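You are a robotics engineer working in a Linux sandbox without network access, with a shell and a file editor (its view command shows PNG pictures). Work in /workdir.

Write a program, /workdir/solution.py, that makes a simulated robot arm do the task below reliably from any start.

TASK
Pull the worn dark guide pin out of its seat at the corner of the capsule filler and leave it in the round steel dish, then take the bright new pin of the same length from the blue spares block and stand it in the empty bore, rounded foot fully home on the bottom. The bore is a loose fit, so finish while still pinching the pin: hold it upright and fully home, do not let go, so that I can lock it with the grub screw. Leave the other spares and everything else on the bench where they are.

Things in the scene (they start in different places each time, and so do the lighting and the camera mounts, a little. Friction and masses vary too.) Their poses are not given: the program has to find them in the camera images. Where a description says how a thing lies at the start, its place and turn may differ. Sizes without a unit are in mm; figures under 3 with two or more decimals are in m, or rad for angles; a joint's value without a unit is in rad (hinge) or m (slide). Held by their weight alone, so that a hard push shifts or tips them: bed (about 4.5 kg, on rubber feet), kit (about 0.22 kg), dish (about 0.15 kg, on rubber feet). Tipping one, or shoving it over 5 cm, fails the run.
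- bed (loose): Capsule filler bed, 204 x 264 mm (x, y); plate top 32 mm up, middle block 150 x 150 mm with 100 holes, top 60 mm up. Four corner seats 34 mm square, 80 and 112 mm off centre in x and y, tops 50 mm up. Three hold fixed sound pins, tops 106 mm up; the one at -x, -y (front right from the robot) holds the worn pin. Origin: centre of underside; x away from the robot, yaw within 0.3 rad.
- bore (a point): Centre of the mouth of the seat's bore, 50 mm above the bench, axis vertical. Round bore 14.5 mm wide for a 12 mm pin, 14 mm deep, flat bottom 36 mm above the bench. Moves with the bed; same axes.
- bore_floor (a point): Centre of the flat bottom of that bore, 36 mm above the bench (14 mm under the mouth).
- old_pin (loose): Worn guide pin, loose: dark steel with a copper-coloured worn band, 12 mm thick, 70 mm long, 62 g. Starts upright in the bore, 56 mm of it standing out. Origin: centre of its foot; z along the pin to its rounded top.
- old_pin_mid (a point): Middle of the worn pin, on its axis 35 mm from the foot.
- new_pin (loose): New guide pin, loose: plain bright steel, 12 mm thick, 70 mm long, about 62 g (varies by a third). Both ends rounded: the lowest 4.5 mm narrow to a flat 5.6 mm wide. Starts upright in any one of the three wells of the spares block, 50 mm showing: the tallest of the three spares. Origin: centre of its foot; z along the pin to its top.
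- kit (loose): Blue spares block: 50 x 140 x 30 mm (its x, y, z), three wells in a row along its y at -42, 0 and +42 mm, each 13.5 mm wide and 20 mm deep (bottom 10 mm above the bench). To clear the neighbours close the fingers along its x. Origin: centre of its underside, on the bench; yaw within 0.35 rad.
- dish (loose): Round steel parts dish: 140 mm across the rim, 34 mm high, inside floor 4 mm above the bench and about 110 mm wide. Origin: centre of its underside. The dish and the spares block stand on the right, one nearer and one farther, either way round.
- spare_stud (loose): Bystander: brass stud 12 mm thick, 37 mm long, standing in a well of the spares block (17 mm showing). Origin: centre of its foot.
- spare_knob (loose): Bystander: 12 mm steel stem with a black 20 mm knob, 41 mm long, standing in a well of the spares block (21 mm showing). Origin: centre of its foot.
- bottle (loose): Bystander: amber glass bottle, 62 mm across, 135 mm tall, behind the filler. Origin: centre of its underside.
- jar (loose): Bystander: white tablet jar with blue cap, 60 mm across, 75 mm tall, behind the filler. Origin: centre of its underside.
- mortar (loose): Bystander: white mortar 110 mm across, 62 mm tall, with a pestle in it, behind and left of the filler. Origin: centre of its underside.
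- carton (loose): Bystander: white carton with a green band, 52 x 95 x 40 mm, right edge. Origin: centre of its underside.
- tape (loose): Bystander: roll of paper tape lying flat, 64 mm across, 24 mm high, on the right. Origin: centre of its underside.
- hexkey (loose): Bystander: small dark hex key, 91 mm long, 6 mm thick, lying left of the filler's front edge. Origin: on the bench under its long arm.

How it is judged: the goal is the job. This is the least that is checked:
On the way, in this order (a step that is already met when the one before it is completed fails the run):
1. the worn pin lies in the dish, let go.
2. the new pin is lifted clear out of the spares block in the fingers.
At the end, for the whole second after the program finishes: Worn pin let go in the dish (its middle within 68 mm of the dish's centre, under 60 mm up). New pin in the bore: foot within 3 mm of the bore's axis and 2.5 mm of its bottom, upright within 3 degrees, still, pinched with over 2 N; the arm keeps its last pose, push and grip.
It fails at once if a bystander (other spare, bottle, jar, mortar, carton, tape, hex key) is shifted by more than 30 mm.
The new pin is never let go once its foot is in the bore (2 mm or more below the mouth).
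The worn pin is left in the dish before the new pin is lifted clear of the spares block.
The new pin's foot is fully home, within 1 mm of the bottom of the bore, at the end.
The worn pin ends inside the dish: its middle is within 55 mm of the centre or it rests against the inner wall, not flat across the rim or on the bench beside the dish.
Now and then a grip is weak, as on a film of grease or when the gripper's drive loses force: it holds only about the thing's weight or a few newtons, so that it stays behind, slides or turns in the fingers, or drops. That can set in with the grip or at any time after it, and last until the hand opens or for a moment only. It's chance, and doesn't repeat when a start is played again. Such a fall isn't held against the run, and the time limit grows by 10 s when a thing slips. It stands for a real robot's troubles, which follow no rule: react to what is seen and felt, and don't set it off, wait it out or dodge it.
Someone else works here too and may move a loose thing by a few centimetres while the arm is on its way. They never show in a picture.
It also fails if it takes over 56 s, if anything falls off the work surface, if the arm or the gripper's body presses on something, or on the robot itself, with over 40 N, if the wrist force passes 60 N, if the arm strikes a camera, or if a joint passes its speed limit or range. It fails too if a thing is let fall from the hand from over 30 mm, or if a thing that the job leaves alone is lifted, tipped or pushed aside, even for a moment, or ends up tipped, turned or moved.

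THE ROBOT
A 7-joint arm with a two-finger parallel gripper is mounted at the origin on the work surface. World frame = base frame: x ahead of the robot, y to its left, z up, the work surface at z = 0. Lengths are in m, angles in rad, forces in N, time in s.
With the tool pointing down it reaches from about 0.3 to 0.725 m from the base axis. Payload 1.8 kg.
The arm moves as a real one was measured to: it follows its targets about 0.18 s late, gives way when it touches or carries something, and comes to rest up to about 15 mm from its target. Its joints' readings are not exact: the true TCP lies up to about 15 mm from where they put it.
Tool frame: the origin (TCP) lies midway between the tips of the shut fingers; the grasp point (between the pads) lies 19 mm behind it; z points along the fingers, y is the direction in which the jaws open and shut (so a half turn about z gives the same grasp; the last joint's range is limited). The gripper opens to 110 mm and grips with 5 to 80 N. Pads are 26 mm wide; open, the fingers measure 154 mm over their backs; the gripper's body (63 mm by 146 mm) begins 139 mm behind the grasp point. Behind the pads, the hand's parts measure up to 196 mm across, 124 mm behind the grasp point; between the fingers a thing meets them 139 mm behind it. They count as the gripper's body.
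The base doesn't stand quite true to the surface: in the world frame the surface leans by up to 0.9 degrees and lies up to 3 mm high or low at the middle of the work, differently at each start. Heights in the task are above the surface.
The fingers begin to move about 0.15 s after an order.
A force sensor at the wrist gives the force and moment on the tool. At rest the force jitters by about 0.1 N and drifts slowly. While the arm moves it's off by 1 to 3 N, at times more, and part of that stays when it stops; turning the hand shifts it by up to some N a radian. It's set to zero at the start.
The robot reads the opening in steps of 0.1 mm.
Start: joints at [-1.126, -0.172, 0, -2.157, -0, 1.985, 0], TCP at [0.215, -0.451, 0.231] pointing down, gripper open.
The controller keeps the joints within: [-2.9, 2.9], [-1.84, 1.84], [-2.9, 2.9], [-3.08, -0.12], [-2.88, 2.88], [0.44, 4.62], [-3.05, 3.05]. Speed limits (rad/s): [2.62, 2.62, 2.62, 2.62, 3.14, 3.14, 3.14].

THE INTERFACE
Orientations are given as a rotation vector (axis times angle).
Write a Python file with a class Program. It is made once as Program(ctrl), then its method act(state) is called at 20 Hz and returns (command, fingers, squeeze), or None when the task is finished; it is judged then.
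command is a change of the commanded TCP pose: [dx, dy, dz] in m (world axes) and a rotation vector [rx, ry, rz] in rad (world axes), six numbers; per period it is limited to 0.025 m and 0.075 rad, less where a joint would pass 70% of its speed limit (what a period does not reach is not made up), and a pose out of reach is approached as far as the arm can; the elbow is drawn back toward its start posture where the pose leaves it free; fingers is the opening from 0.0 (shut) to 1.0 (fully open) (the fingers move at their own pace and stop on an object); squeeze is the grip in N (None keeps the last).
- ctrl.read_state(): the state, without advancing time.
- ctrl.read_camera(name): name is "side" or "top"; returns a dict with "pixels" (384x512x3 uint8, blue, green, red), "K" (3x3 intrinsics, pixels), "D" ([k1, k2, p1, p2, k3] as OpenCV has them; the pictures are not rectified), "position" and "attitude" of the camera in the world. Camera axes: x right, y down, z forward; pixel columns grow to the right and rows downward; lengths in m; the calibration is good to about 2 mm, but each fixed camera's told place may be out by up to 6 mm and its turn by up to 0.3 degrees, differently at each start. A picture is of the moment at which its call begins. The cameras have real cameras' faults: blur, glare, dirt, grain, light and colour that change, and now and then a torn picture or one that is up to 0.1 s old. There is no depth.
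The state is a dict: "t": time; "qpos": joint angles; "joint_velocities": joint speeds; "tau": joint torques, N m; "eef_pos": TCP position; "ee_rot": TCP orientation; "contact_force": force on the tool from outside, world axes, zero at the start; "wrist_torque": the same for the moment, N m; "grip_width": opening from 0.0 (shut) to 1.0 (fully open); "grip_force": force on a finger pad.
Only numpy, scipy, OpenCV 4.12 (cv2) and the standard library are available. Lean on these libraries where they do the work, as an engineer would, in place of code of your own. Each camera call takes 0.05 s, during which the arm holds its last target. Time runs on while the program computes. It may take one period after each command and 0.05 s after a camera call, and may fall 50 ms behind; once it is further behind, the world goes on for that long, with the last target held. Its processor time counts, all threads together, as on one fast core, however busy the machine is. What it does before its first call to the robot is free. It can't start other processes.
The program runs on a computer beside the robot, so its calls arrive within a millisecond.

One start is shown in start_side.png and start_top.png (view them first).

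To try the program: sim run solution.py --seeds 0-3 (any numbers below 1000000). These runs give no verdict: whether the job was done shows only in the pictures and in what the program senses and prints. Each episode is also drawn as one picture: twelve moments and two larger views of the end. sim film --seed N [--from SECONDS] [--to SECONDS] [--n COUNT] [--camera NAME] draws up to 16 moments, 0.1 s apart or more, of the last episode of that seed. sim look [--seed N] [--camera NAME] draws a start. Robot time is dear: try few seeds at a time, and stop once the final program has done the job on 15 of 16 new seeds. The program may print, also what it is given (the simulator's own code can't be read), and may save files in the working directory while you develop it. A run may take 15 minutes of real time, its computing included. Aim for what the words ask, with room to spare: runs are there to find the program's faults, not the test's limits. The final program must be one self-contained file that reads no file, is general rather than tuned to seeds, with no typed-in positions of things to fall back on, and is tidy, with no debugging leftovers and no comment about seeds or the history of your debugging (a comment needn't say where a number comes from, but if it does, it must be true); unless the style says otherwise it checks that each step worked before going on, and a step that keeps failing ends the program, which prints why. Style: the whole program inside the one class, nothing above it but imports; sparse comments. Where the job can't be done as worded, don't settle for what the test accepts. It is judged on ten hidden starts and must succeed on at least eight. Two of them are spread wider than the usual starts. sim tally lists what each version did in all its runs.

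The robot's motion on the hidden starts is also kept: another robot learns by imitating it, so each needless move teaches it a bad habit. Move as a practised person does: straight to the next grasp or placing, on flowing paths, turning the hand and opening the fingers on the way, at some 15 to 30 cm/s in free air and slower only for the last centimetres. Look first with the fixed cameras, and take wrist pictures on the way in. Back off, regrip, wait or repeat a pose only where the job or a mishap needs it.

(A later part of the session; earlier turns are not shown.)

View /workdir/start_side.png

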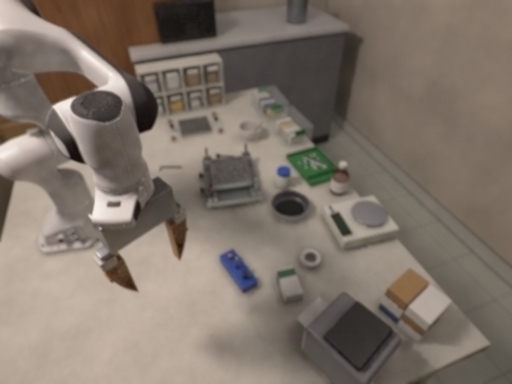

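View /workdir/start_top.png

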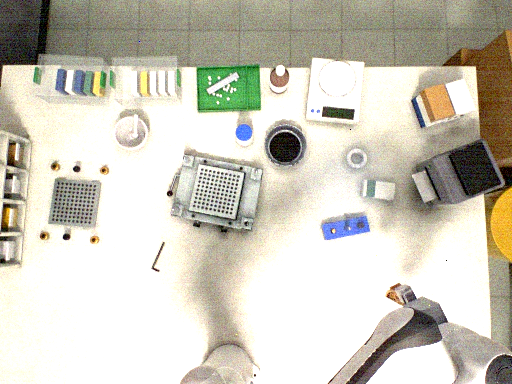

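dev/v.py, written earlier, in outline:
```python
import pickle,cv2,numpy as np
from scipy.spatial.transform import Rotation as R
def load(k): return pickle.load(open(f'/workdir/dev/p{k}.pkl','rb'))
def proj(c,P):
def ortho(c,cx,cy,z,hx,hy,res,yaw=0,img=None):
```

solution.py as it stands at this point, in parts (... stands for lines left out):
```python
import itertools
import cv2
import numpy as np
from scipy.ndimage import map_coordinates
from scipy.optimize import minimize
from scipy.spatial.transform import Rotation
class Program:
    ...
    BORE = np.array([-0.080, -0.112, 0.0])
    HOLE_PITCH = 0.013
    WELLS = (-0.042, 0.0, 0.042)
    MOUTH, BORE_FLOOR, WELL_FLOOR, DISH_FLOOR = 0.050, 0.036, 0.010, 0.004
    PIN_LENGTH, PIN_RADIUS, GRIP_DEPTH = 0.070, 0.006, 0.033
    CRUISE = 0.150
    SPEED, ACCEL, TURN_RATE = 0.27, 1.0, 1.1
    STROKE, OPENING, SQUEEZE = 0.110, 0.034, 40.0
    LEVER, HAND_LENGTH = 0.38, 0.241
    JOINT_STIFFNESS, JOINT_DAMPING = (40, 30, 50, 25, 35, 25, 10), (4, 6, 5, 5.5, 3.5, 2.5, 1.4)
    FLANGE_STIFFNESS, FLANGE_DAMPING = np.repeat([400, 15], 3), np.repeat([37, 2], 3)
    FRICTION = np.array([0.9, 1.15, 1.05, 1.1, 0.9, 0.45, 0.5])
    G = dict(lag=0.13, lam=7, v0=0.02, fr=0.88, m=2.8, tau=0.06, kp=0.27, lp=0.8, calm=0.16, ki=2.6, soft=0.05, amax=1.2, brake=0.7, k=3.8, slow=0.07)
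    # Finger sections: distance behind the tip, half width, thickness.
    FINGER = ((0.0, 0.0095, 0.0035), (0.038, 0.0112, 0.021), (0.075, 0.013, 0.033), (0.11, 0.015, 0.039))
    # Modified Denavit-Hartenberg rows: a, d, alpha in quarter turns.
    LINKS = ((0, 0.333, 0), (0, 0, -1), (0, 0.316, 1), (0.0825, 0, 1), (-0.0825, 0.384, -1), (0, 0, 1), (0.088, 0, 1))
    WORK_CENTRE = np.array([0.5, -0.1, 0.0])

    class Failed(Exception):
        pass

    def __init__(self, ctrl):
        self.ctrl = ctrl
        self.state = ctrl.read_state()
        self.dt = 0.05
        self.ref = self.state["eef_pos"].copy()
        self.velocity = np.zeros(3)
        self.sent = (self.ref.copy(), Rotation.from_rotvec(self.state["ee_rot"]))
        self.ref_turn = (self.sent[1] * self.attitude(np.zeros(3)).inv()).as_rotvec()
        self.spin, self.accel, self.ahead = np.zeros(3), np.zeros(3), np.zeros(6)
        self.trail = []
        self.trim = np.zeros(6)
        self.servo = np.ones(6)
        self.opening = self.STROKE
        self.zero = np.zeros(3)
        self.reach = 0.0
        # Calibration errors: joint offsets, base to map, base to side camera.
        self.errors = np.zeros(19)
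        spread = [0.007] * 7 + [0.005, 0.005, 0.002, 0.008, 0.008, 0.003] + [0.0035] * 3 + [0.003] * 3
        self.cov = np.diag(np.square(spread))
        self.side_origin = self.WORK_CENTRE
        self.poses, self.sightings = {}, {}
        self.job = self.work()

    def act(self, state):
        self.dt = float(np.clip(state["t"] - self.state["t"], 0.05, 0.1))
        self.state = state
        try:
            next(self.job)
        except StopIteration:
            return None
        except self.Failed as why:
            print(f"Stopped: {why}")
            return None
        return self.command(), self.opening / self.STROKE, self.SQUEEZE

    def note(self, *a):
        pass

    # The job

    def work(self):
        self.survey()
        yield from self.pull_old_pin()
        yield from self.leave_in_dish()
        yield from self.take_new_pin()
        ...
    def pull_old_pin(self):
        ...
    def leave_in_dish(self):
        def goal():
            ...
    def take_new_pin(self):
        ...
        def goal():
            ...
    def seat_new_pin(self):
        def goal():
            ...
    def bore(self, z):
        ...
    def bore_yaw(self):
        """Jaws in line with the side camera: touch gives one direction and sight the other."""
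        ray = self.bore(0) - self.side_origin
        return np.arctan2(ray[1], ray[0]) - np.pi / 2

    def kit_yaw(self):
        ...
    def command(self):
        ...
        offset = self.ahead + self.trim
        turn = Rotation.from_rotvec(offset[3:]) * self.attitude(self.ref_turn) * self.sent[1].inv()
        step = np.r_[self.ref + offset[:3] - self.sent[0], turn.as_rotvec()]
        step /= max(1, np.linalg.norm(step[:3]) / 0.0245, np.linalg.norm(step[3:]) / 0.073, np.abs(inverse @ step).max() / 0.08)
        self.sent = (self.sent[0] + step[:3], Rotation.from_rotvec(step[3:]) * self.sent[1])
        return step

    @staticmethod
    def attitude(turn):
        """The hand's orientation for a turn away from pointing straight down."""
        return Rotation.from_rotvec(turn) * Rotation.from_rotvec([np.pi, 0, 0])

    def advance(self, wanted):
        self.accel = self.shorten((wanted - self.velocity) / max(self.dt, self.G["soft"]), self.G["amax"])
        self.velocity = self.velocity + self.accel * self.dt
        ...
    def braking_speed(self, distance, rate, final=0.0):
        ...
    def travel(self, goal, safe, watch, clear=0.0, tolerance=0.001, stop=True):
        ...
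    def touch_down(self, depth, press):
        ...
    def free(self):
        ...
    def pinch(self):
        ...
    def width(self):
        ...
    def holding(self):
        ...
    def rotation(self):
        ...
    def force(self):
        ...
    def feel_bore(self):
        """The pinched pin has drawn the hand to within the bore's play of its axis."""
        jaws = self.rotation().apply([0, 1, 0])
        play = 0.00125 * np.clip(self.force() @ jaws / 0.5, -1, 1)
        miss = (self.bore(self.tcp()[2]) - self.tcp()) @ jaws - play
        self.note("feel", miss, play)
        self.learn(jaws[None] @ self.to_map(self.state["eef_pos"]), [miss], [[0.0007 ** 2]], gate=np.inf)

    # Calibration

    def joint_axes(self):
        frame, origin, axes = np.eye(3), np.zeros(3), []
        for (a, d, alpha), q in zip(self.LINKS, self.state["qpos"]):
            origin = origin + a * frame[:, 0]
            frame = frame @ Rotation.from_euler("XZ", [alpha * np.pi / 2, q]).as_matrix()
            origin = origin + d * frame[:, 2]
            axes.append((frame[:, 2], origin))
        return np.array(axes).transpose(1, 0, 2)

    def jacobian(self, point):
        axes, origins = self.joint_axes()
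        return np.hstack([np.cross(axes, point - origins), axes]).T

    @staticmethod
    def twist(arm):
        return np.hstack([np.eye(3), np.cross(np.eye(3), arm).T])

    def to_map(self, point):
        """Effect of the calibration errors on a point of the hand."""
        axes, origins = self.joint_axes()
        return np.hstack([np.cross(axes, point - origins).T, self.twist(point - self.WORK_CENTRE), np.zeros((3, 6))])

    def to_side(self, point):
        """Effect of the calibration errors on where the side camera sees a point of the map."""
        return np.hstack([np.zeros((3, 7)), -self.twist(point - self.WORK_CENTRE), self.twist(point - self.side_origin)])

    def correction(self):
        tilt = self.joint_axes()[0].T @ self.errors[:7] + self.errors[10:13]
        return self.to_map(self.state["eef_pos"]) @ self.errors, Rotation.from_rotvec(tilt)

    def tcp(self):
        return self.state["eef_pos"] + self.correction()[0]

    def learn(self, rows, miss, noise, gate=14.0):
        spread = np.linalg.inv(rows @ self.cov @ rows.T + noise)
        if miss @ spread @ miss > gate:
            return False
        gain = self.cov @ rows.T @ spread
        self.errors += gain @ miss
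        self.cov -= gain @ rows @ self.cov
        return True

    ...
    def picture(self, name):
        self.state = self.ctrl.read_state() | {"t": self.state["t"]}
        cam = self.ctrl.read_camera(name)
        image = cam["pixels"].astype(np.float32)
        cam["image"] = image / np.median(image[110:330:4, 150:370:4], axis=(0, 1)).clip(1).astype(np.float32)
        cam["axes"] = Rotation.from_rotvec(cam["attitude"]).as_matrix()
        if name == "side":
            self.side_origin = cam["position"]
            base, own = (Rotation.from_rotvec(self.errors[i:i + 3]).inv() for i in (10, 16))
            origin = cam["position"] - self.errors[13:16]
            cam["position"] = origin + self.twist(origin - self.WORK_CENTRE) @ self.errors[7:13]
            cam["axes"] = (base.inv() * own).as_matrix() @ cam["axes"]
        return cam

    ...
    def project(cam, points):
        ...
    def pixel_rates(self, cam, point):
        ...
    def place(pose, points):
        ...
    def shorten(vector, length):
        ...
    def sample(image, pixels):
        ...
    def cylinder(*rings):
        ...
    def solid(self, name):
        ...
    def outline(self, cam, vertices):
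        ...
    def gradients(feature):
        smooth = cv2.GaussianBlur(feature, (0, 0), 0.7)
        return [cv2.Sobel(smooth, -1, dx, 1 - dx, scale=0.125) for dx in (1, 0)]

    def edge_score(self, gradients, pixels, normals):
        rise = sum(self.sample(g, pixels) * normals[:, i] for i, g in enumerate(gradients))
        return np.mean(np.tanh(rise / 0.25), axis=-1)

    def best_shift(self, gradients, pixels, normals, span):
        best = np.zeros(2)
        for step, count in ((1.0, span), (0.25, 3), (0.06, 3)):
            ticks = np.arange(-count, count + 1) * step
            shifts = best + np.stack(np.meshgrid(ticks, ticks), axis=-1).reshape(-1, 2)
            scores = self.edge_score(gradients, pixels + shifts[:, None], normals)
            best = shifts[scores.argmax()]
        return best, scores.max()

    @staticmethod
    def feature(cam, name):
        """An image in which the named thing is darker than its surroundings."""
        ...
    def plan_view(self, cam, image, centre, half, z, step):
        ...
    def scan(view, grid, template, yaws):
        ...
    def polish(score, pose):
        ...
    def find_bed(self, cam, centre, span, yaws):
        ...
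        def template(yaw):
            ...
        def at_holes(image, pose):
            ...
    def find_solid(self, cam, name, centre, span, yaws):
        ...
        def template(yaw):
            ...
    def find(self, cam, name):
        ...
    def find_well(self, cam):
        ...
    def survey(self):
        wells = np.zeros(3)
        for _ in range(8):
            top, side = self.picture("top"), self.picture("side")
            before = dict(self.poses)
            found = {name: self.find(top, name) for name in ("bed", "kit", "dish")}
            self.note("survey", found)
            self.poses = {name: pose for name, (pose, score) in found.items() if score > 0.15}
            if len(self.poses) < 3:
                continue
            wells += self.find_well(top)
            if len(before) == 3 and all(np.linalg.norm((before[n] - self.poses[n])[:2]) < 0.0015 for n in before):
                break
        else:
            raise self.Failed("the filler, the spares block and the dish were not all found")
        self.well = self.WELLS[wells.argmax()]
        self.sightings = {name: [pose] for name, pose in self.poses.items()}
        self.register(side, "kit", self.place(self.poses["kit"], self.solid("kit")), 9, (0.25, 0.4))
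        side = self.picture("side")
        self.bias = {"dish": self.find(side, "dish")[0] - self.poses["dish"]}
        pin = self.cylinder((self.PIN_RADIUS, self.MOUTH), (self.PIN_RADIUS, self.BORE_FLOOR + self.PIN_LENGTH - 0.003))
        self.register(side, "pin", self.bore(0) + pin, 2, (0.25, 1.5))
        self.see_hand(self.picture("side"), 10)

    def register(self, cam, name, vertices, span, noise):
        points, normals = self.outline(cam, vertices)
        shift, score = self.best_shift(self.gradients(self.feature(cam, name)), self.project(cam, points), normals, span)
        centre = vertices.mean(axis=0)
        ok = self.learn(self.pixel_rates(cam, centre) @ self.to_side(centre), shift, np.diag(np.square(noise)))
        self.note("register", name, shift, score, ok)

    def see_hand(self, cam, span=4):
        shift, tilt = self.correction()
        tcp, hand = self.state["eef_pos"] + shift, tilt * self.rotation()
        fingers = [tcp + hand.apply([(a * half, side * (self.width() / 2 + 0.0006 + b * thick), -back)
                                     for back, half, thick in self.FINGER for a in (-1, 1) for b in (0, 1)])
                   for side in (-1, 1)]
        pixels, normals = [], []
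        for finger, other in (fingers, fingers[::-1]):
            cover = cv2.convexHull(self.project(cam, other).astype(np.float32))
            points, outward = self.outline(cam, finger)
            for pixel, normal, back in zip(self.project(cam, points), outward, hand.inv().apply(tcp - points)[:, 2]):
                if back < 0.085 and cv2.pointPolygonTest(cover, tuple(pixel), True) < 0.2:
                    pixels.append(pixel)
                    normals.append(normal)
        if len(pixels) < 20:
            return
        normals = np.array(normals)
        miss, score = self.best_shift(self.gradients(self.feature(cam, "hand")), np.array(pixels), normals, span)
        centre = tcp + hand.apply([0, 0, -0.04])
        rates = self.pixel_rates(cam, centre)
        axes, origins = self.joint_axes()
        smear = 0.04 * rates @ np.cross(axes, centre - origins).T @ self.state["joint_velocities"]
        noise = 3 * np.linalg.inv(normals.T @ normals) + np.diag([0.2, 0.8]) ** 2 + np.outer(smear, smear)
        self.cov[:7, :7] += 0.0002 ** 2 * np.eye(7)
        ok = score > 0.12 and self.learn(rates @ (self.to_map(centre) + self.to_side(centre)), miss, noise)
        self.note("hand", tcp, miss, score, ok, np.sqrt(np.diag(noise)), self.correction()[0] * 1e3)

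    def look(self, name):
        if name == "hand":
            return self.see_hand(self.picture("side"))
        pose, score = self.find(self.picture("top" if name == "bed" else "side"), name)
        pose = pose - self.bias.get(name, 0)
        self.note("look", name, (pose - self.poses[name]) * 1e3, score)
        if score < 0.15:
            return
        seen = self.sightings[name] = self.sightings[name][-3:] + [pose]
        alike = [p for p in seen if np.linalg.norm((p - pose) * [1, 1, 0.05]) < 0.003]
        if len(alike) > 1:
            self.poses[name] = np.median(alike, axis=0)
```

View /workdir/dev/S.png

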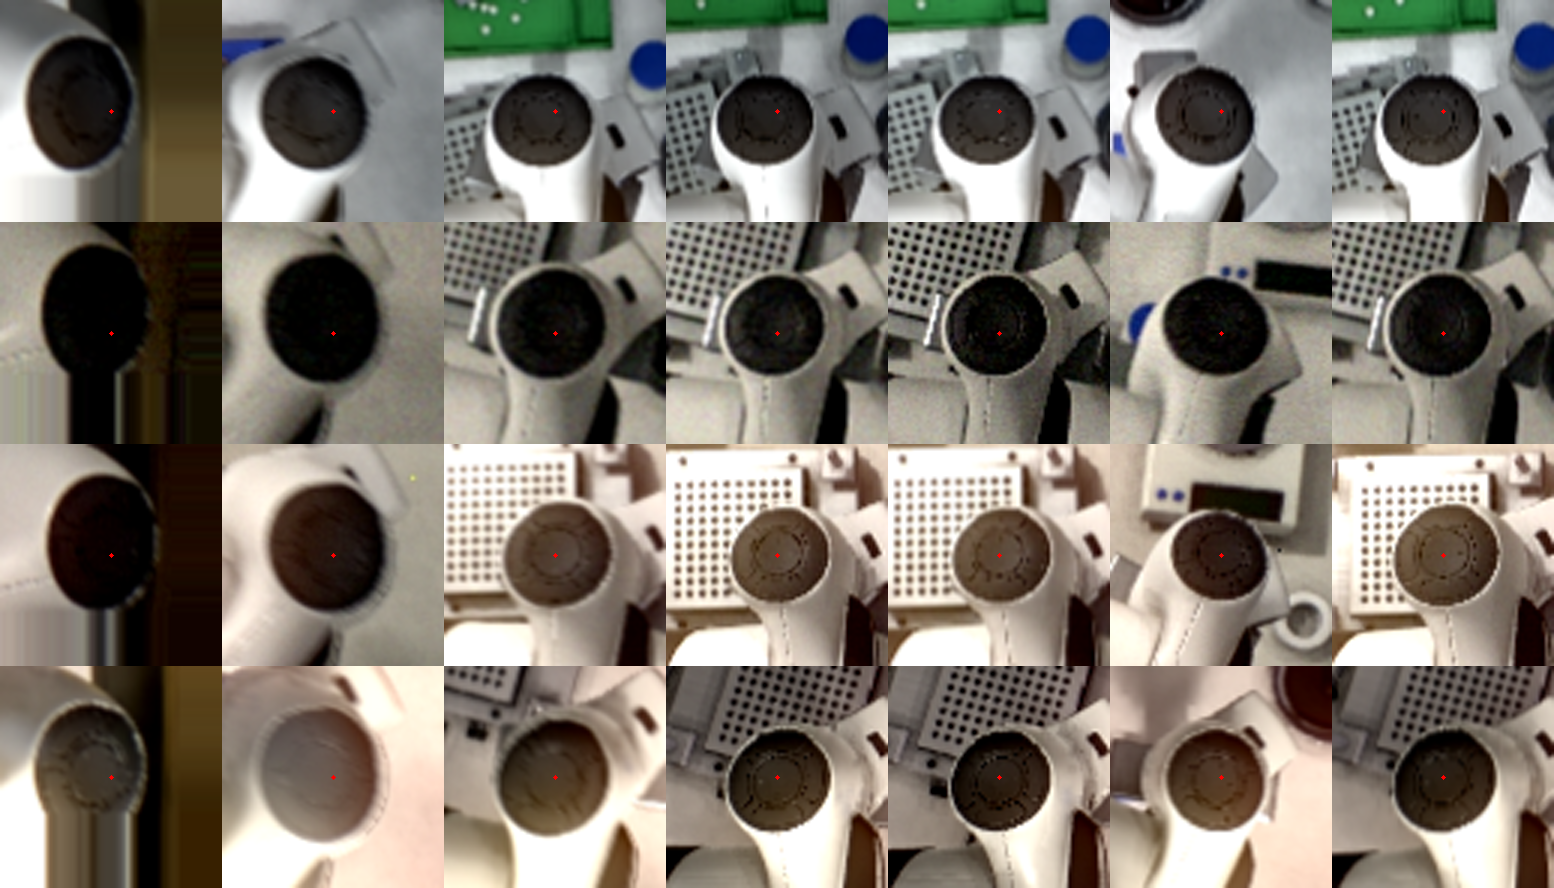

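```bash
cd /workdir; cp solution.py dev/v2.py; python3 - <<'E'
s=open('solution.py').read()
a=s.index('    # Calibration\n'); b=s.index('    def learn(')
s=s[:a]+'''    # Calibration

    def jacobian(self, point):
        frame, origin, columns = np.eye(3), np.zeros(3), []
        turns = Rotation.from_euler("XZ", np.c_[np.array(self.LINKS)[:, 2] * np.pi / 2, self.state["qpos"]])
        for (a, d, _), turn in zip(self.LINKS, turns.as_matrix()):
            origin = origin + a * frame[:, 0]
            frame = frame @ turn
            origin = origin + d * frame[:, 2]
            columns.append((point - origin, frame[:, 2]))
        arms, axes = np.transpose(columns, (1, 0, 2))
        return np.hstack([np.cross(axes, arms), axes]).T

    def effect(self, point, source, target):
        """How the calibration errors shift and turn a point of one frame as another frame has it."""
        weights = np.subtract(self.FRAMES[target], self.FRAMES[source])
        blocks = [self.jacobian(point)]
        for pivot in (self.eyes["top"], self.eyes["side"], self.WORK_CENTRE):
            blocks.append(np.eye(6))
            blocks[-1][:3, 3:] = np.cross(np.eye(3), point - pivot).T
        return np.hstack([weight * block for weight, block in zip(weights, blocks)])

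    def correction(self):
        motion = self.effect(self.state["eef_pos"], "arm", "map") @ self.errors
        return motion[:3], Rotation.from_rotvec(motion[3:])

    def tcp(self):
        return self.state["eef_pos"] + self.correction()[0]

'''+s[b:]
s=s.replace('''    WORK_CENTRE = np''','''    # Which errors act in each frame: joints, top camera, side camera, bench.
    FRAMES = {"arm": (-1, 0, 0, 0), "top": (0, 1, 0, 0), "side": (0, 0, 1, 0), "map": (0, 1, 0, 1)}
    CAP_BACK, CAP_RADIUS = 0.425, 0.0335
    WORK_CENTRE = np''')
a=s.index('        # Calibration errors: joint'); b=s.index('        self.poses, self.sightings')
s=s[:a]+'''        self.errors = np.zeros(25)
        self.cov = np.diag(np.square([0.007] * 7 + [0.0035, 0.0035, 0.001] + [0.003] * 3 + [0.0035] * 3 + [0.003] * 3
                                     + [0.0, 0.0, 0.002, 0.008, 0.008, 0.0]))
        self.eyes = dict.fromkeys(("top", "side"), self.WORK_CENTRE)
'''+s[b:]
s=s.replace('self.side_origin\n','self.eyes["side"]\n').replace('jaws[None] @ self.to_map(self.state["eef_pos"])','jaws[None] @ self.effect(self.tcp(), "arm", "map")[:3]')
a=s.index('        if name == "side":\n            self.side_origin'); b=s.index('    @staticmethod\n    def project')
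s=s[:a]+'''        cam["name"] = name
        self.eyes[name] = cam["position"]
        return cam

    def aligned(self, cam, frame):
        """The camera with its pose given in another frame."""
        motion = self.effect(cam["position"], cam["name"], frame) @ self.errors
        return cam | {"position": cam["position"] + motion[:3],
                      "axes": Rotation.from_rotvec(motion[3:]).as_matrix() @ cam["axes"]}

'''+s[b:]
s=s.replace('''    def best_shift(self, gradients, pixels, normals, span):
        best = np.zeros(2)
        for step, count in ((1.0, span), (0.25, 3), (0.06, 3)):
            ticks = np.arange(-count, count + 1) * step
            shifts = best + np.stack(np.meshgrid(ticks, ticks), axis=-1).reshape(-1, 2)
            scores = self.edge_score(gradients, pixels + shifts[:, None], normals)
''','''    def best_shift(self, gradients, pixels, normals, directions, span):
        best = np.zeros(len(directions))
        for step, count in ((1.0, span), (0.25, 3), (0.06, 3)):
            shifts = best + step * np.array(list(itertools.product(range(-count, count + 1), repeat=len(directions))))
            scores = self.edge_score(gradients, pixels + (shifts @ directions)[:, None], normals)
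''')
a=s.index('        self.sightings = {name: [pose]')
s=s[:a]+'''        self.sightings = {name: [pose] for name, pose in self.poses.items()}
        self.see_kit(side)
        self.see_hand(side)
        self.see_old_pin(side)
        self.looks = {name: self.patch(self.aligned(side, "map"), name) for name in ("kit", "dish")}

    def measure(self, cam, frame, name, points, normals, noise, along=None):
        """Match an outline to the picture and learn from the shift; `along` is a direction it cannot show."""
        view, centre = self.aligned(cam, frame), points.mean(axis=0)
        rates = self.pixel_rates(view, centre)
        directions = np.eye(2)
        if along is not None:
            du, dv = rates @ along
            directions = np.array([[-dv, du]]) / np.hypot(du, dv)
        rates = directions @ rates
        rows = rates @ self.effect(centre, frame, cam["name"])[:3]
        noise = np.diag(np.square(noise[:len(rows)]))
        if frame == "arm":
            # A picture may be a little old.
            smear = 0.04 * rates @ self.jacobian(centre)[:3] @ self.state["joint_velocities"]
            noise += np.outer(smear, smear)
            self.cov[:7, :7] += self.Q ** 2 * np.eye(7)
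        span = int(np.clip(3.5 * np.sqrt(np.diag(rows @ self.cov @ rows.T + noise).max()) + 1, 2, 12))
        shift, score = self.best_shift(self.gradients(self.feature(cam, name)), self.project(view, points), normals,
                                       directions, span)
        ok = score > 0.1 and np.abs(shift).max() < span + 0.5 and self.learn(rows, shift, noise)
        self.note(name, centre, shift, score, ok, np.sqrt(np.diag(noise)), self.correction()[0] * 1e3)
        return ok

    Q = 0.0002

    def see_kit(self, cam):
        self.measure(cam, "map", "kit", *self.outline(cam, self.place(self.poses["kit"], self.solid("kit"))), (0.25, 0.5))

    def see_old_pin(self, cam):
        pin = self.cylinder((self.PIN_RADIUS, self.MOUTH), (self.PIN_RADIUS, self.BORE_FLOOR + self.PIN_LENGTH - 0.003))
        self.measure(cam, "map", "pin", *self.outline(cam, self.bore(0) + pin), (0.3,), along=[0, 0, 1])

    def see_wrist(self, cam):
        cap = self.state["eef_pos"] + self.rotation().apply(self.cylinder((self.CAP_RADIUS, -self.CAP_BACK)))
        pixels = self.project(cam, cap)
        if np.all((pixels > 12) & (pixels < np.array(cam["image"].shape[1::-1]) - 12)):
            self.measure(cam, "arm", "wrist", *self.outline(cam, cap), (0.6, 0.6))

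    def see_hand(self, cam):
        tcp, hand = self.state["eef_pos"], self.rotation()
        fingers = [tcp + hand.apply([(a * half, side * (self.width() / 2 + 0.0006 + b * thick), -back)
                                     for back, half, thick in self.FINGER for a in (-1, 1) for b in (0, 1)])
                   for side in (-1, 1)]
        points, normals = [], []
        for finger, other in (fingers, fingers[::-1]):
            cover = cv2.convexHull(self.project(cam, other).astype(np.float32))
            rim, outward = self.outline(cam, finger)
            bare = np.array([cv2.pointPolygonTest(cover, tuple(pixel), True) < 0.2 for pixel in self.project(cam, rim)])
            bare &= hand.inv().apply(tcp - rim)[:, 2] < 0.085
            points.extend(rim[bare])
            normals.extend(outward[bare])
        edge_on = abs(hand.inv().apply(tcp - cam["position"])[0]) < 0.25
        self.measure(cam, "arm", "hand", np.array(points), np.array(normals), (0.35, 0.9),
                     along=hand.apply([0, 0, 1]) if edge_on else None)

    def patch(self, cam, name):
        """How a thing looks to the side camera, in plan."""
        return self.plan_view(cam, cam["image"], self.poses[name], (0.12, 0.12), 0.03, 0.003)[0], self.poses[name][2]

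    def follow(self, cam, name):
        """Find the spares block or the dish again by its first look."""
        first, first_yaw = self.looks[name]
        pose = self.poses[name]
        view, grid = self.plan_view(cam, cam["image"], pose, (0.195, 0.195), 0.03, 0.003)
        best = (-1.0, pose)
        for yaw in pose[2] + np.arange(-3, 4) * 0.1 if name == "kit" else [first_yaw]:
            turn = cv2.getRotationMatrix2D((40, 40), np.degrees(yaw - first_yaw), 1)
            patch = cv2.warpAffine(first, turn, (81, 81))
            corners = self.place((0, 0, yaw), self.solid(name) * ([1.5, 1.2, 1] if name == "kit" else 1.08))
            mask = cv2.fillConvexPoly(np.zeros((81, 81), np.uint8), cv2.convexHull(np.rint(corners[:, 1::-1] / 0.003 + 40).astype(np.int32)), 1)
            weights = np.array((-0.8, 0, 1.1) if name == "kit" else (0.3, 0.4, 0.3), np.float32)
            scores = cv2.matchTemplate(view @ weights, patch @ weights, cv2.TM_CCOEFF_NORMED, mask=mask)
            _, score, _, (col, row) = cv2.minMaxLoc(np.nan_to_num(scores, posinf=0))
            if score > best[0]:
                best = (score, np.r_[grid[row + 40, col + 40, :2], yaw])
        return best[1], best[0]

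    def look(self, name):
        cam = self.picture("top" if name == "bed" else "side")
        if name == "hand":
            return self.see_hand(cam)
        if name == "bed":
            self.see_wrist(cam)
            pose, score = self.find(cam, name)
        else:
            pose, score = self.follow(self.aligned(cam, "map"), name)
        self.note("look", name, (pose - self.poses[name]) * 1e3, score)
'''
open('solution.py','w').write(s)
E
cd dev; cat > replay.py <<'E'
import sys,time; sys.path.insert(0,'/workdir')
from v import *
import solution
np.set_printoptions(precision=3,suppress=True,linewidth=200)
class C:
    def __init__(s,im): s.im=im; s.i=0; s.st=im[0][1]
    def read_state(s): return s.st
    def read_camera(s,n):
        while s.im[s.i][0]!=n: s.i+=1
        s.i+=1; return dict(s.im[s.i-1][2])
class P(solution.Program):
    def note(s,*a): s.notes.append((s.state['t'],)+a)
def start(k):
    log,im,notes=pickle.load(open(f'r_{k}.pkl','rb'))
    p=P(C(im)); p.notes=[]; p.survey(); return p,log,im,notes
if __name__=='__main__':
  for k in sys.argv[1:]:
    p,log,im,notes=start(k); print(k,p.poses)
    for n,st,c in im:
        if st['t']<.5: continue
        p.ctrl.st=st;p.state=st;p.ctrl.im=[(n,st,c)];p.ctrl.i=0; cam=p.picture(n)
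        if n=='side':
            t=time.time();a=p.follow(p.aligned(cam,'map'),'kit');t=time.time()-t;b=p.follow(p.aligned(cam,'map'),'dish')
            print('%.2f'%st['t'],st['eef_pos'],(a[0]-p.poses['kit'])*1e3,round(a[1],2),(b[0]-p.poses['dish'])*1e3,round(b[1],2),round(t,3))
E
OMP_NUM_THREADS=1 python3 replay.py 21220 64172 44802
```

```text
21220 {'bed': array([ 0.55 ,  0.078, -0.245]), 'kit': array([ 0.608, -0.225, -0.248]), 'dish': array([ 0.423, -0.146, -0.   ])}
0.70 [ 0.241 -0.411  0.227] [0. 0. 0.] 1.0 [0. 0. 0.] 1.0 0.11
1.00 [ 0.271 -0.347  0.22 ] [0. 0. 0.] 1.0 [0. 0. 0.] 1.0 0.107
1.30 [ 0.302 -0.285  0.204] [0. 0. 0.] 1.0 [0. 0. 0.] 0.99 0.086
1.60 [ 0.345 -0.206  0.187] [0. 0. 0.] 1.0 [0. 0. 0.] 1.0 0.114
1.90 [ 0.384 -0.126  0.171] [0. 0. 0.] 1.0 [15. -9.  0.] 0.96 0.119
2.20 [ 0.418 -0.064  0.153] [0. 0. 0.] 1.0 [15. -9.  0.] 0.96 0.098
2.50 [ 0.442 -0.022  0.126] [0. 0. 0.] 1.0 [15. -9.  0.] 0.96 0.101
2.80 [ 0.45  -0.016  0.101] [0. 0. 0.] 1.0 [15. -9.  0.] 0.96 0.109
3.10 [ 0.45  -0.016  0.08 ] [0. 0. 0.] 1.0 [15. -9.  0.] 0.96 0.138
3.40 [ 0.448 -0.015  0.07 ] [0. 0. 0.] 1.0 [15. -9.  0.] 0.95 0.119
3.70 [ 0.448 -0.015  0.07 ] [0. 0. 0.] 1.0 [15. -9.  0.] 0.96 0.141
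4.00 [ 0.448 -0.016  0.071] [0. 0. 0.] 1.0 [15. -9.  0.] 0.95 0.117
4.30 [ 0.448 -0.016  0.071] [0. 0. 0.] 1.0 [15. -9.  0.] 0.96 0.117
4.90 [ 0.448 -0.017  0.072] [0. 0. 0.] 1.0 [15. -9.  0.] 0.96 0.101
5.05 [ 0.448 -0.017  0.072] [0. 0. 0.] 1.0 [15. -9.  0.] 0.96 0.135
5.20 [ 0.449 -0.018  0.086] [0. 0. 0.] 1.0 [15. -9.  0.] 0.96 0.138
5.35 [ 0.45  -0.021  0.122] [0. 0. 0.] 1.0 [15. -9.  0.] 0.96 0.131
5.50 [ 0.449 -0.03   0.158] [0. 0. 0.] 1.0 [15. -9.  0.] 0.97 0.135
5.65 [ 0.448 -0.054  0.181] [0. 0. 0.] 1.0 [15. -9.  0.] 0.96 0.135
5.80 [ 0.447 -0.087  0.183] [0. 0. 0.] 1.0 [15. -9.  0.] 0.96 0.122
5.95 [ 0.448 -0.114  0.161] [0. 0. 0.] 1.0 [15. -9.  0.] 0.96 0.115
6.10 [ 0.45  -0.121  0.122] [0. 0. 0.] 1.0 [15. -9.  0.] 0.96 0.137
6.25 [ 0.45  -0.12   0.089] [0. 0. 0.] 1.0 [15. -9.  0.] 0.95 0.129
6.40 [ 0.453 -0.113  0.079] [0. 0. 0.] 1.0 [15. -9.  0.] 0.95 0.129
6.55 [ 0.464 -0.097  0.095] [0. 0. 0.] 1.0 [15. -9.  0.] 0.96 0.124
6.70 [ 0.475 -0.077  0.115] [0. 0. 0.] 1.0 [15. -9.  0.] 0.96 0.114
6.85 [ 0.48  -0.063  0.111] [0. 0. 0.] 1.0 [15. -9.  0.] 0.96 0.118
7.00 [ 0.484 -0.061  0.088] [0. 0. 0.] 1.0 [15. -9.  0.] 0.95 0.117
7.15 [ 0.484 -0.06   0.068] [0. 0. 0.] 1.0 [18. -9.  0.] 0.95 0.123
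7.30 [ 0.484 -0.06   0.055] [0. 0. 0.] 1.0 [18. -9.  0.] 0.94 0.123
8.20 [ 0.486 -0.059  0.034] [0. 0. 0.] 1.0 [18. -9.  0.] 0.94 0.133
8.45 [ 0.486 -0.061  0.041] [0. 0. 0.] 1.0 [18. -9.  0.] 0.94 0.125
8.70 [ 0.488 -0.061  0.1  ] [0. 0. 0.] 1.0 [18. -9.  0.] 0.94 0.126
8.95 [ 0.497 -0.075  0.148] [0. 0. 0.] 1.0 [15. -9.  0.] 0.95 0.107
9.10 [ 0.525 -0.099  0.159] [0. 0. 0.] 1.0 [15. -9.  0.] 0.96 0.097
9.25 [ 0.554 -0.126  0.155] [0. 0. 0.] 1.0 [15. -9.  0.] 0.96 0.12
9.40 [ 0.58  -0.153  0.149] [0. 0. 0.] 1.0 [15. -9.  0.] 0.96 0.115
9.55 [ 0.599 -0.174  0.134] [0. 0. 0.] 0.98 [15. -9.  0.] 0.96 0.123
9.70 [ 0.609 -0.186  0.11 ] [0. 0. 0.] 0.97 [15. -9.  0.] 0.97 0.133
9.85 [ 0.613 -0.19   0.089] [0. 0. 0.] 0.97 [15. -9.  0.] 0.97 0.124
10.00 [ 0.616 -0.191  0.076] [0. 0. 0.] 0.97 [15. -9.  0.] 0.97 0.114
10.15 [ 0.617 -0.191  0.068] [0. 0. 0.] 0.96 [15. -9.  0.] 0.97 0.132
10.30 [ 0.617 -0.192  0.059] [ 0. -3.  0.] 0.95 [15. -9.  0.] 0.97 0.124
10.45 [ 0.617 -0.193  0.048] [ 0. -3.  0.] 0.93 [15. -9.  0.] 0.97 0.129
10.60 [ 0.616 -0.193  0.041] [ 0. -3.  0.] 0.9 [15. -9.  0.] 0.97 0.131
10.75 [ 0.616 -0.193  0.04 ] [ 0. -3.  0.] 0.9 [15. -9.  0.] 0.97 0.128
10.90 [ 0.616 -0.193  0.042] [ 0. -3.  0.] 0.9 [15. -9.  0.] 0.97 0.131
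11.05 [ 0.616 -0.194  0.043] [ 0. -3.  0.] 0.9 [15. -9.  0.] 0.97 0.132
11.20 [ 0.616 -0.194  0.043] [ 0. -3.  0.] 0.9 [15. -9.  0.] 0.97 0.134
11.35 [ 0.616 -0.194  0.043] [ 0. -3.  0.] 0.9 [15. -9.  0.] 0.97 0.132
11.50 [ 0.616 -0.194  0.043] [ 0. -3.  0.] 0.9 [15. -9.  0.] 0.97 0.131
11.65 [ 0.616 -0.194  0.043] [ 0. -3.  0.] 0.9 [15. -9.  0.] 0.97 0.128
11.80 [ 0.616 -0.194  0.043] [ 0. -3.  0.] 0.91 [15. -9.  0.] 0.97 0.119
11.95 [ 0.616 -0.194  0.043] [ 0. -3.  0.] 0.9 [15. -9.  0.] 0.97 0.117
13.40 [ 0.572 -0.15   0.177] [0. 0. 0.] 0.99 [15. -9.  0.] 0.96 0.129
13.55 [ 0.544 -0.123  0.186] [0. 0. 0.] 0.99 [15. -9.  0.] 0.96 0.128
13.85 [ 0.487 -0.067  0.187] [0. 0. 0.] 0.99 [15. -9.  0.] 0.96 0.12
14.00 [ 0.465 -0.043  0.177] [0. 0. 0.] 0.99 [15. -9.  0.] 0.96 0.126
14.30 [ 0.446 -0.025  0.126] [0. 0. 0.] 0.99 [15. -9.  0.] 0.96 0.137
14.45 [ 0.444 -0.023  0.105] [0. 0. 0.] 0.99 [15. -9.  0.] 0.96 0.13
14.75 [ 0.445 -0.018  0.086] [0. 0. 0.] 0.99 [15. -9.  0.] 0.96 0.131
14.90 [ 0.447 -0.018  0.088] [0. 0. 0.] 0.99 [15. -9.  0.] 0.96 0.13
16.35 [ 0.448 -0.017  0.07 ] [0. 0. 0.] 0.99 [15. -9.  0.] 0.96 0.135
64172 {'bed': array([0.564, 0.171, 0.051]), 'kit': array([ 0.614, -0.238,  0.019]), 'dish': array([ 0.516, -0.373, -0.   ])}
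0.70 [ 0.242 -0.411  0.228] [0. 0. 0.] 1.0 [0. 0. 0.] 1.0 0.137
1.00 [ 0.273 -0.348  0.222] [0. 0. 0.] 1.0 [0. 0. 0.] 1.0 0.132
1.30 [ 0.308 -0.284  0.209] [0. 0. 0.] 1.0 [0. 0. 0.] 1.0 0.132
1.60 [ 0.356 -0.2    0.194] [0. 0. 0.] 1.0 [0. 0. 0.] 1.0 0.125
1.90 [ 0.391 -0.13   0.182] [0. 0. 0.] 1.0 [0. 0. 0.] 1.0 0.14
2.20 [ 0.429 -0.064  0.167] [0. 0. 0.] 1.0 [0. 0. 0.] 1.0 0.138
2.50 [0.469 0.007 0.154] [0. 0. 0.] 1.0 [0. 0. 0.] 1.0 0.143
2.80 [0.491 0.043 0.124] [0. 0. 0.] 1.0 [0. 0. 0.] 1.0 0.133
3.10 [0.497 0.048 0.096] [0. 0. 0.] 1.0 [0. 0. 0.] 1.0 0.148
3.40 [0.495 0.047 0.077] [0. 0. 0.] 1.0 [0. 0. 0.] 1.0 0.144
3.70 [0.493 0.046 0.065] [0. 0. 0.] 1.0 [0. 0. 0.] 1.0 0.143
4.00 [0.493 0.046 0.065] [0. 0. 0.] 1.0 [0. 0. 0.] 1.0 0.131
4.30 [0.493 0.045 0.066] [0. 0. 0.] 1.0 [0. 0. 0.] 1.0 0.138
4.60 [0.493 0.044 0.067] [0. 0. 0.] 1.0 [0. 0. 0.] 1.0 0.172
4.90 [0.493 0.044 0.067] [0. 0. 0.] 1.0 [0. 0. 0.] 1.0 0.168
5.65 [0.494 0.056 0.068] [0. 0. 0.] 1.0 [0. 0. 0.] 1.0 0.139
5.80 [0.495 0.054 0.068] [0. 0. 0.] 1.0 [0. 0. 0.] 1.0 0.143
5.95 [0.495 0.056 0.082] [0. 0. 0.] 1.0 [0. 0. 0.] 1.0 0.134
6.10 [0.494 0.054 0.118] [0. 0. 0.] 1.0 [0. 0. 0.] 1.0 0.137
6.25 [0.493 0.044 0.154] [0. 0. 0.] 1.0 [0. 0. 0.] 1.0 0.133
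6.40 [0.493 0.015 0.176] [0. 0. 0.] 1.0 [0. 0. 0.] 1.0 0.129
6.55 [ 0.494 -0.024  0.183] [0. 0. 0.] 1.0 [0. 0. 0.] 1.0 0.136
6.70 [ 0.498 -0.066  0.183] [0. 0. 0.] 1.0 [0. 0. 0.] 1.0 0.133
6.85 [ 0.502 -0.107  0.182] [0. 0. 0.] 1.0 [0. 0. 0.] 1.0 0.134
7.00 [ 0.504 -0.148  0.182] [0. 0. 0.] 1.0 [-12.  21.   0.] 0.93 0.13
7.15 [ 0.506 -0.188  0.182] [0. 0. 0.] 1.0 [-12.  21.   0.] 0.97 0.133
7.30 [ 0.508 -0.23   0.183] [0. 0. 0.] 1.0 [-12.  21.   0.] 0.97 0.142
7.45 [ 0.509 -0.272  0.183] [0. 0. 0.] 1.0 [-12.  21.   0.] 0.97 0.139
7.60 [ 0.51  -0.312  0.182] [0. 0. 0.] 1.0 [-12.  21.   0.] 0.97 0.142
7.75 [ 0.506 -0.341  0.167] [ 0. -3.  0.] 0.99 [-12.  21.   0.] 0.97 0.131
7.90 [ 0.503 -0.355  0.134] [ 0. -3.  0.] 0.94 [-12.  21.   0.] 0.95 0.139
8.05 [ 0.502 -0.356  0.1  ] [ 0. -6.  0.] 0.91 [-12.  21.   0.] 0.91 0.136
8.20 [ 0.501 -0.356  0.075] [ 0. -3.  0.] 0.92 [-12.  21.   0.] 0.89 0.141
8.35 [ 0.5   -0.356  0.063] [ 0. -6.  0.] 0.92 [-12.  21.   0.] 0.9 0.141
8.50 [ 0.499 -0.356  0.056] [ 0. -6.  0.] 0.9 [-12.  21.   0.] 0.9 0.143
8.65 [ 0.498 -0.357  0.048] [   3.   -6. -100.] 0.87 [-12.  21.   0.] 0.91 0.139
9.30 [ 0.499 -0.357  0.034] [   3.   -6. -100.] 0.87 [-12.  21.   0.] 0.89 0.143
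9.55 [ 0.5   -0.357  0.04 ] [   3.   -6. -100.] 0.86 [-12.  21.   0.] 0.9 0.143
9.80 [ 0.5   -0.357  0.098] [ 0. -3.  0.] 0.92 [-12.  21.   0.] 0.9 0.139
10.05 [ 0.511 -0.342  0.139] [ 0. -6.  0.] 0.93 [-12.  21.   0.] 0.96 0.142
10.20 [ 0.538 -0.313  0.143] [   9.  -18. -200.] 0.9 [-12.  21.   0.] 0.96 0.139
10.35 [ 0.565 -0.284  0.14 ] [ 0. -3.  0.] 0.97 [-12.  21.   0.] 0.96 0.138
10.50 [ 0.586 -0.262  0.131] [0. 0. 0.] 1.0 [-12.  21.   0.] 0.96 0.14
10.65 [ 0.601 -0.249  0.112] [0. 0. 0.] 0.99 [-12.  21.   0.] 0.96 0.138
10.80 [ 0.61  -0.244  0.09 ] [0. 0. 0.] 1.0 [-12.  21.   0.] 0.96 0.136
10.95 [ 0.614 -0.244  0.073] [ 0. -3.  0.] 0.98 [-12.  21.   0.] 0.95 0.138
11.10 [ 0.616 -0.244  0.062] [ 0. -3.  0.] 0.96 [-12.  21.   0.] 0.95 0.139
11.25 [ 0.617 -0.243  0.053] [ 0. -3.  0.] 0.95 [-12.  21.   0.] 0.95 0.136
11.40 [ 0.616 -0.243  0.044] [ -3.   0. 100.] 0.92 [-12.  21.   0.] 0.95 0.124
12.90 [ 0.597 -0.182  0.168] [0. 0. 0.] 0.99 [-12.  21.   0.] 0.94 0.12
13.05 [ 0.581 -0.147  0.176] [0. 0. 0.] 0.99 [-12.  21.   0.] 0.95 0.121
13.35 [ 0.551 -0.077  0.177] [0. 0. 0.] 0.99 [-12.  21.   0.] 0.97 0.127
13.50 [ 0.536 -0.038  0.177] [0. 0. 0.] 0.99 [-12.  21.   0.] 0.97 0.138
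13.80 [0.509 0.028 0.168] [0. 0. 0.] 0.99 [-12.  21.   0.] 0.97 0.141
13.95 [0.502 0.044 0.144] [0. 0. 0.] 0.99 [-12.  21.   0.] 0.97 0.146
14.25 [0.499 0.053 0.096] [0. 0. 0.] 0.99 [-12.  21.   0.] 0.97 0.14
14.40 [0.499 0.055 0.084] [0. 0. 0.] 0.99 [-12.  21.   0.] 0.97 0.136
16.00 [0.499 0.056 0.059] [0. 0. 0.] 0.99 [-12.  21.   0.] 0.97 0.11
44802 {'bed': array([ 0.534,  0.175, -0.256]), 'kit': array([ 0.406, -0.171, -0.024]), 'dish': array([ 0.513, -0.344,  0.   ])}
0.70 [ 0.237 -0.409  0.228] [0. 0. 0.] 1.0 [0. 0. 0.] 0.99 0.101
1.00 [ 0.261 -0.342  0.223] [ 0. -3.  0.] 0.99 [0. 0. 0.] 0.97 0.089
1.30 [ 0.287 -0.277  0.212] [ 0. -3.  0.] 0.99 [0. 3. 0.] 0.97 0.126
1.60 [ 0.323 -0.194  0.198] [ 0. -3.  0.] 0.99 [0. 3. 0.] 0.98 0.121
1.90 [ 0.357 -0.109  0.184] [ 0. -3.  0.] 0.99 [0. 0. 0.] 0.99 0.127
2.20 [ 0.383 -0.042  0.171] [0. 0. 0.] 0.99 [0. 0. 0.] 0.99 0.127
2.50 [0.417 0.03  0.158] [ 0. -3.  0.] 0.99 [0. 0. 0.] 0.99 0.135
2.80 [0.435 0.076 0.131] [ 0. -3.  0.] 0.99 [0. 0. 0.] 0.99 0.131
3.10 [0.442 0.082 0.103] [ 0. -3.  0.] 0.99 [0. 0. 0.] 0.99 0.129
3.40 [0.442 0.081 0.084] [ 0. -3.  0.] 0.99 [0. 0. 0.] 0.99 0.123
3.70 [0.441 0.08  0.071] [0. 0. 0.] 0.99 [0. 0. 0.] 0.99 0.131
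4.00 [0.441 0.079 0.072] [ 0. -3.  0.] 0.99 [0. 0. 0.] 0.99 0.135
4.30 [0.44  0.077 0.072] [0. 0. 0.] 0.99 [0. 0. 0.] 0.99 0.131
4.60 [0.44  0.076 0.072] [0. 0. 0.] 0.99 [0. 0. 0.] 0.99 0.114
5.25 [0.44  0.084 0.074] [0. 0. 0.] 0.99 [0. 0. 0.] 0.99 0.114
5.40 [0.441 0.082 0.074] [0. 0. 0.] 0.99 [0. 0. 0.] 0.99 0.125
5.55 [0.441 0.083 0.087] [0. 0. 0.] 0.99 [0. 0. 0.] 0.99 0.124
5.70 [0.443 0.081 0.123] [0. 0. 0.] 0.99 [0. 0. 0.] 0.99 0.105
5.85 [0.444 0.071 0.159] [0. 0. 0.] 0.99 [0. 0. 0.] 0.99 0.109
6.00 [0.447 0.045 0.182] [0. 0. 0.] 1.0 [0. 0. 0.] 0.99 0.106
6.15 [0.454 0.004 0.189] [0. 0. 0.] 1.0 [0. 0. 0.] 0.99 0.1
6.30 [ 0.461 -0.037  0.189] [0. 0. 0.] 1.0 [0. 0. 0.] 0.99 0.096
6.45 [ 0.469 -0.076  0.188] [0. 0. 0.] 1.0 [0. 0. 0.] 0.99 0.127
6.60 [ 0.478 -0.116  0.187] [0. 0. 0.] 1.0 [0. 0. 0.] 0.99 0.137
6.75 [ 0.486 -0.157  0.188] [0. 0. 0.] 1.0 [0. 0. 0.] 0.99 0.146
6.90 [ 0.492 -0.197  0.188] [0. 0. 0.] 1.0 [0. 0. 0.] 0.99 0.145
7.05 [ 0.498 -0.239  0.189] [0. 0. 0.] 1.0 [0. 0. 0.] 0.99 0.117
7.20 [ 0.503 -0.28   0.189] [0. 0. 0.] 0.99 [0. 0. 0.] 0.99 0.115
7.35 [ 0.508 -0.312  0.182] [0. 0. 0.] 1.0 [0. 0. 0.] 0.99 0.14
7.50 [ 0.511 -0.334  0.158] [ 0. -3.  0.] 0.99 [0. 0. 0.] 0.99 0.141
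7.65 [ 0.513 -0.346  0.123] [0. 0. 0.] 0.99 [0. 0. 0.] 0.95 0.14
7.80 [ 0.515 -0.351  0.094] [0. 0. 0.] 0.99 [0. 0. 0.] 0.94 0.14
7.95 [ 0.516 -0.352  0.076] [0. 0. 0.] 1.0 [0. 0. 0.] 0.92 0.141
8.10 [ 0.516 -0.352  0.067] [0. 0. 0.] 1.0 [0. 0. 0.] 0.92 0.135
8.25 [ 0.515 -0.352  0.06 ] [0. 0. 0.] 1.0 [0. 0. 0.] 0.93 0.12
8.95 [ 0.516 -0.351  0.042] [0. 0. 0.] 1.0 [0. 0. 0.] 0.87 0.129
9.20 [ 0.517 -0.351  0.048] [0. 0. 0.] 1.0 [0. 0. 0.] 0.86 0.137
9.45 [ 0.518 -0.352  0.106] [0. 0. 0.] 1.0 [0. 0. 0.] 0.94 0.136
9.70 [ 0.509 -0.337  0.144] [0. 0. 0.] 0.99 [0. 0. 0.] 0.99 0.119
9.85 [ 0.49  -0.305  0.148] [ 0. -3.  0.] 0.99 [0. 0. 0.] 0.99 0.137
10.00 [ 0.47  -0.269  0.148] [0. 0. 0.] 1.0 [0. 0. 0.] 0.99 0.135
10.15 [ 0.45  -0.232  0.149] [0. 0. 0.] 1.0 [0. 0. 0.] 0.99 0.137
10.30 [ 0.432 -0.202  0.145] [0. 0. 0.] 0.99 [0. 0. 0.] 0.99 0.135
10.45 [ 0.42  -0.185  0.126] [ 0. -3.  0.] 0.98 [0. 0. 0.] 0.99 0.133
10.60 [ 0.414 -0.178  0.103] [ 0. -6.  0.] 0.93 [0. 0. 0.] 0.99 0.134
10.75 [ 0.413 -0.176  0.085] [ 0. -9.  0.] 0.89 [0. 0. 0.] 0.99 0.134
10.90 [ 0.414 -0.176  0.072] [  0. -12.   0.] 0.79 [0. 0. 0.] 0.99 0.14
11.05 [ 0.415 -0.175  0.062] [ -3. -12. 100.] 0.74 [0. 0. 0.] 0.99 0.143
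11.20 [ 0.415 -0.175  0.052] [ -3. -12. 100.] 0.64 [0. 0. 0.] 0.98 0.128
11.35 [ 0.415 -0.175  0.043] [ -3. -12. 100.] 0.59 [0. 0. 0.] 0.98 0.125
12.85 [ 0.419 -0.113  0.171] [0. 3. 0.] 0.97 [0. 0. 0.] 0.99 0.132
13.00 [ 0.422 -0.077  0.179] [0. 3. 0.] 0.97 [0. 0. 0.] 0.99 0.127
13.30 [0.428 0.001 0.179] [0. 3. 0.] 0.97 [0. 0. 0.] 0.99 0.121
13.45 [0.43  0.035 0.179] [0. 3. 0.] 0.97 [0. 0. 0.] 0.99 0.106
13.75 [0.438 0.078 0.139] [0. 0. 0.] 0.97 [0. 0. 0.] 0.99 0.126
13.90 [0.439 0.083 0.11 ] [0. 3. 0.] 0.97 [0. 0. 0.] 0.99 0.099
15.45 [0.44  0.085 0.067] [0. 3. 0.] 0.97 [0. 0. 0.] 0.99 0.128
```

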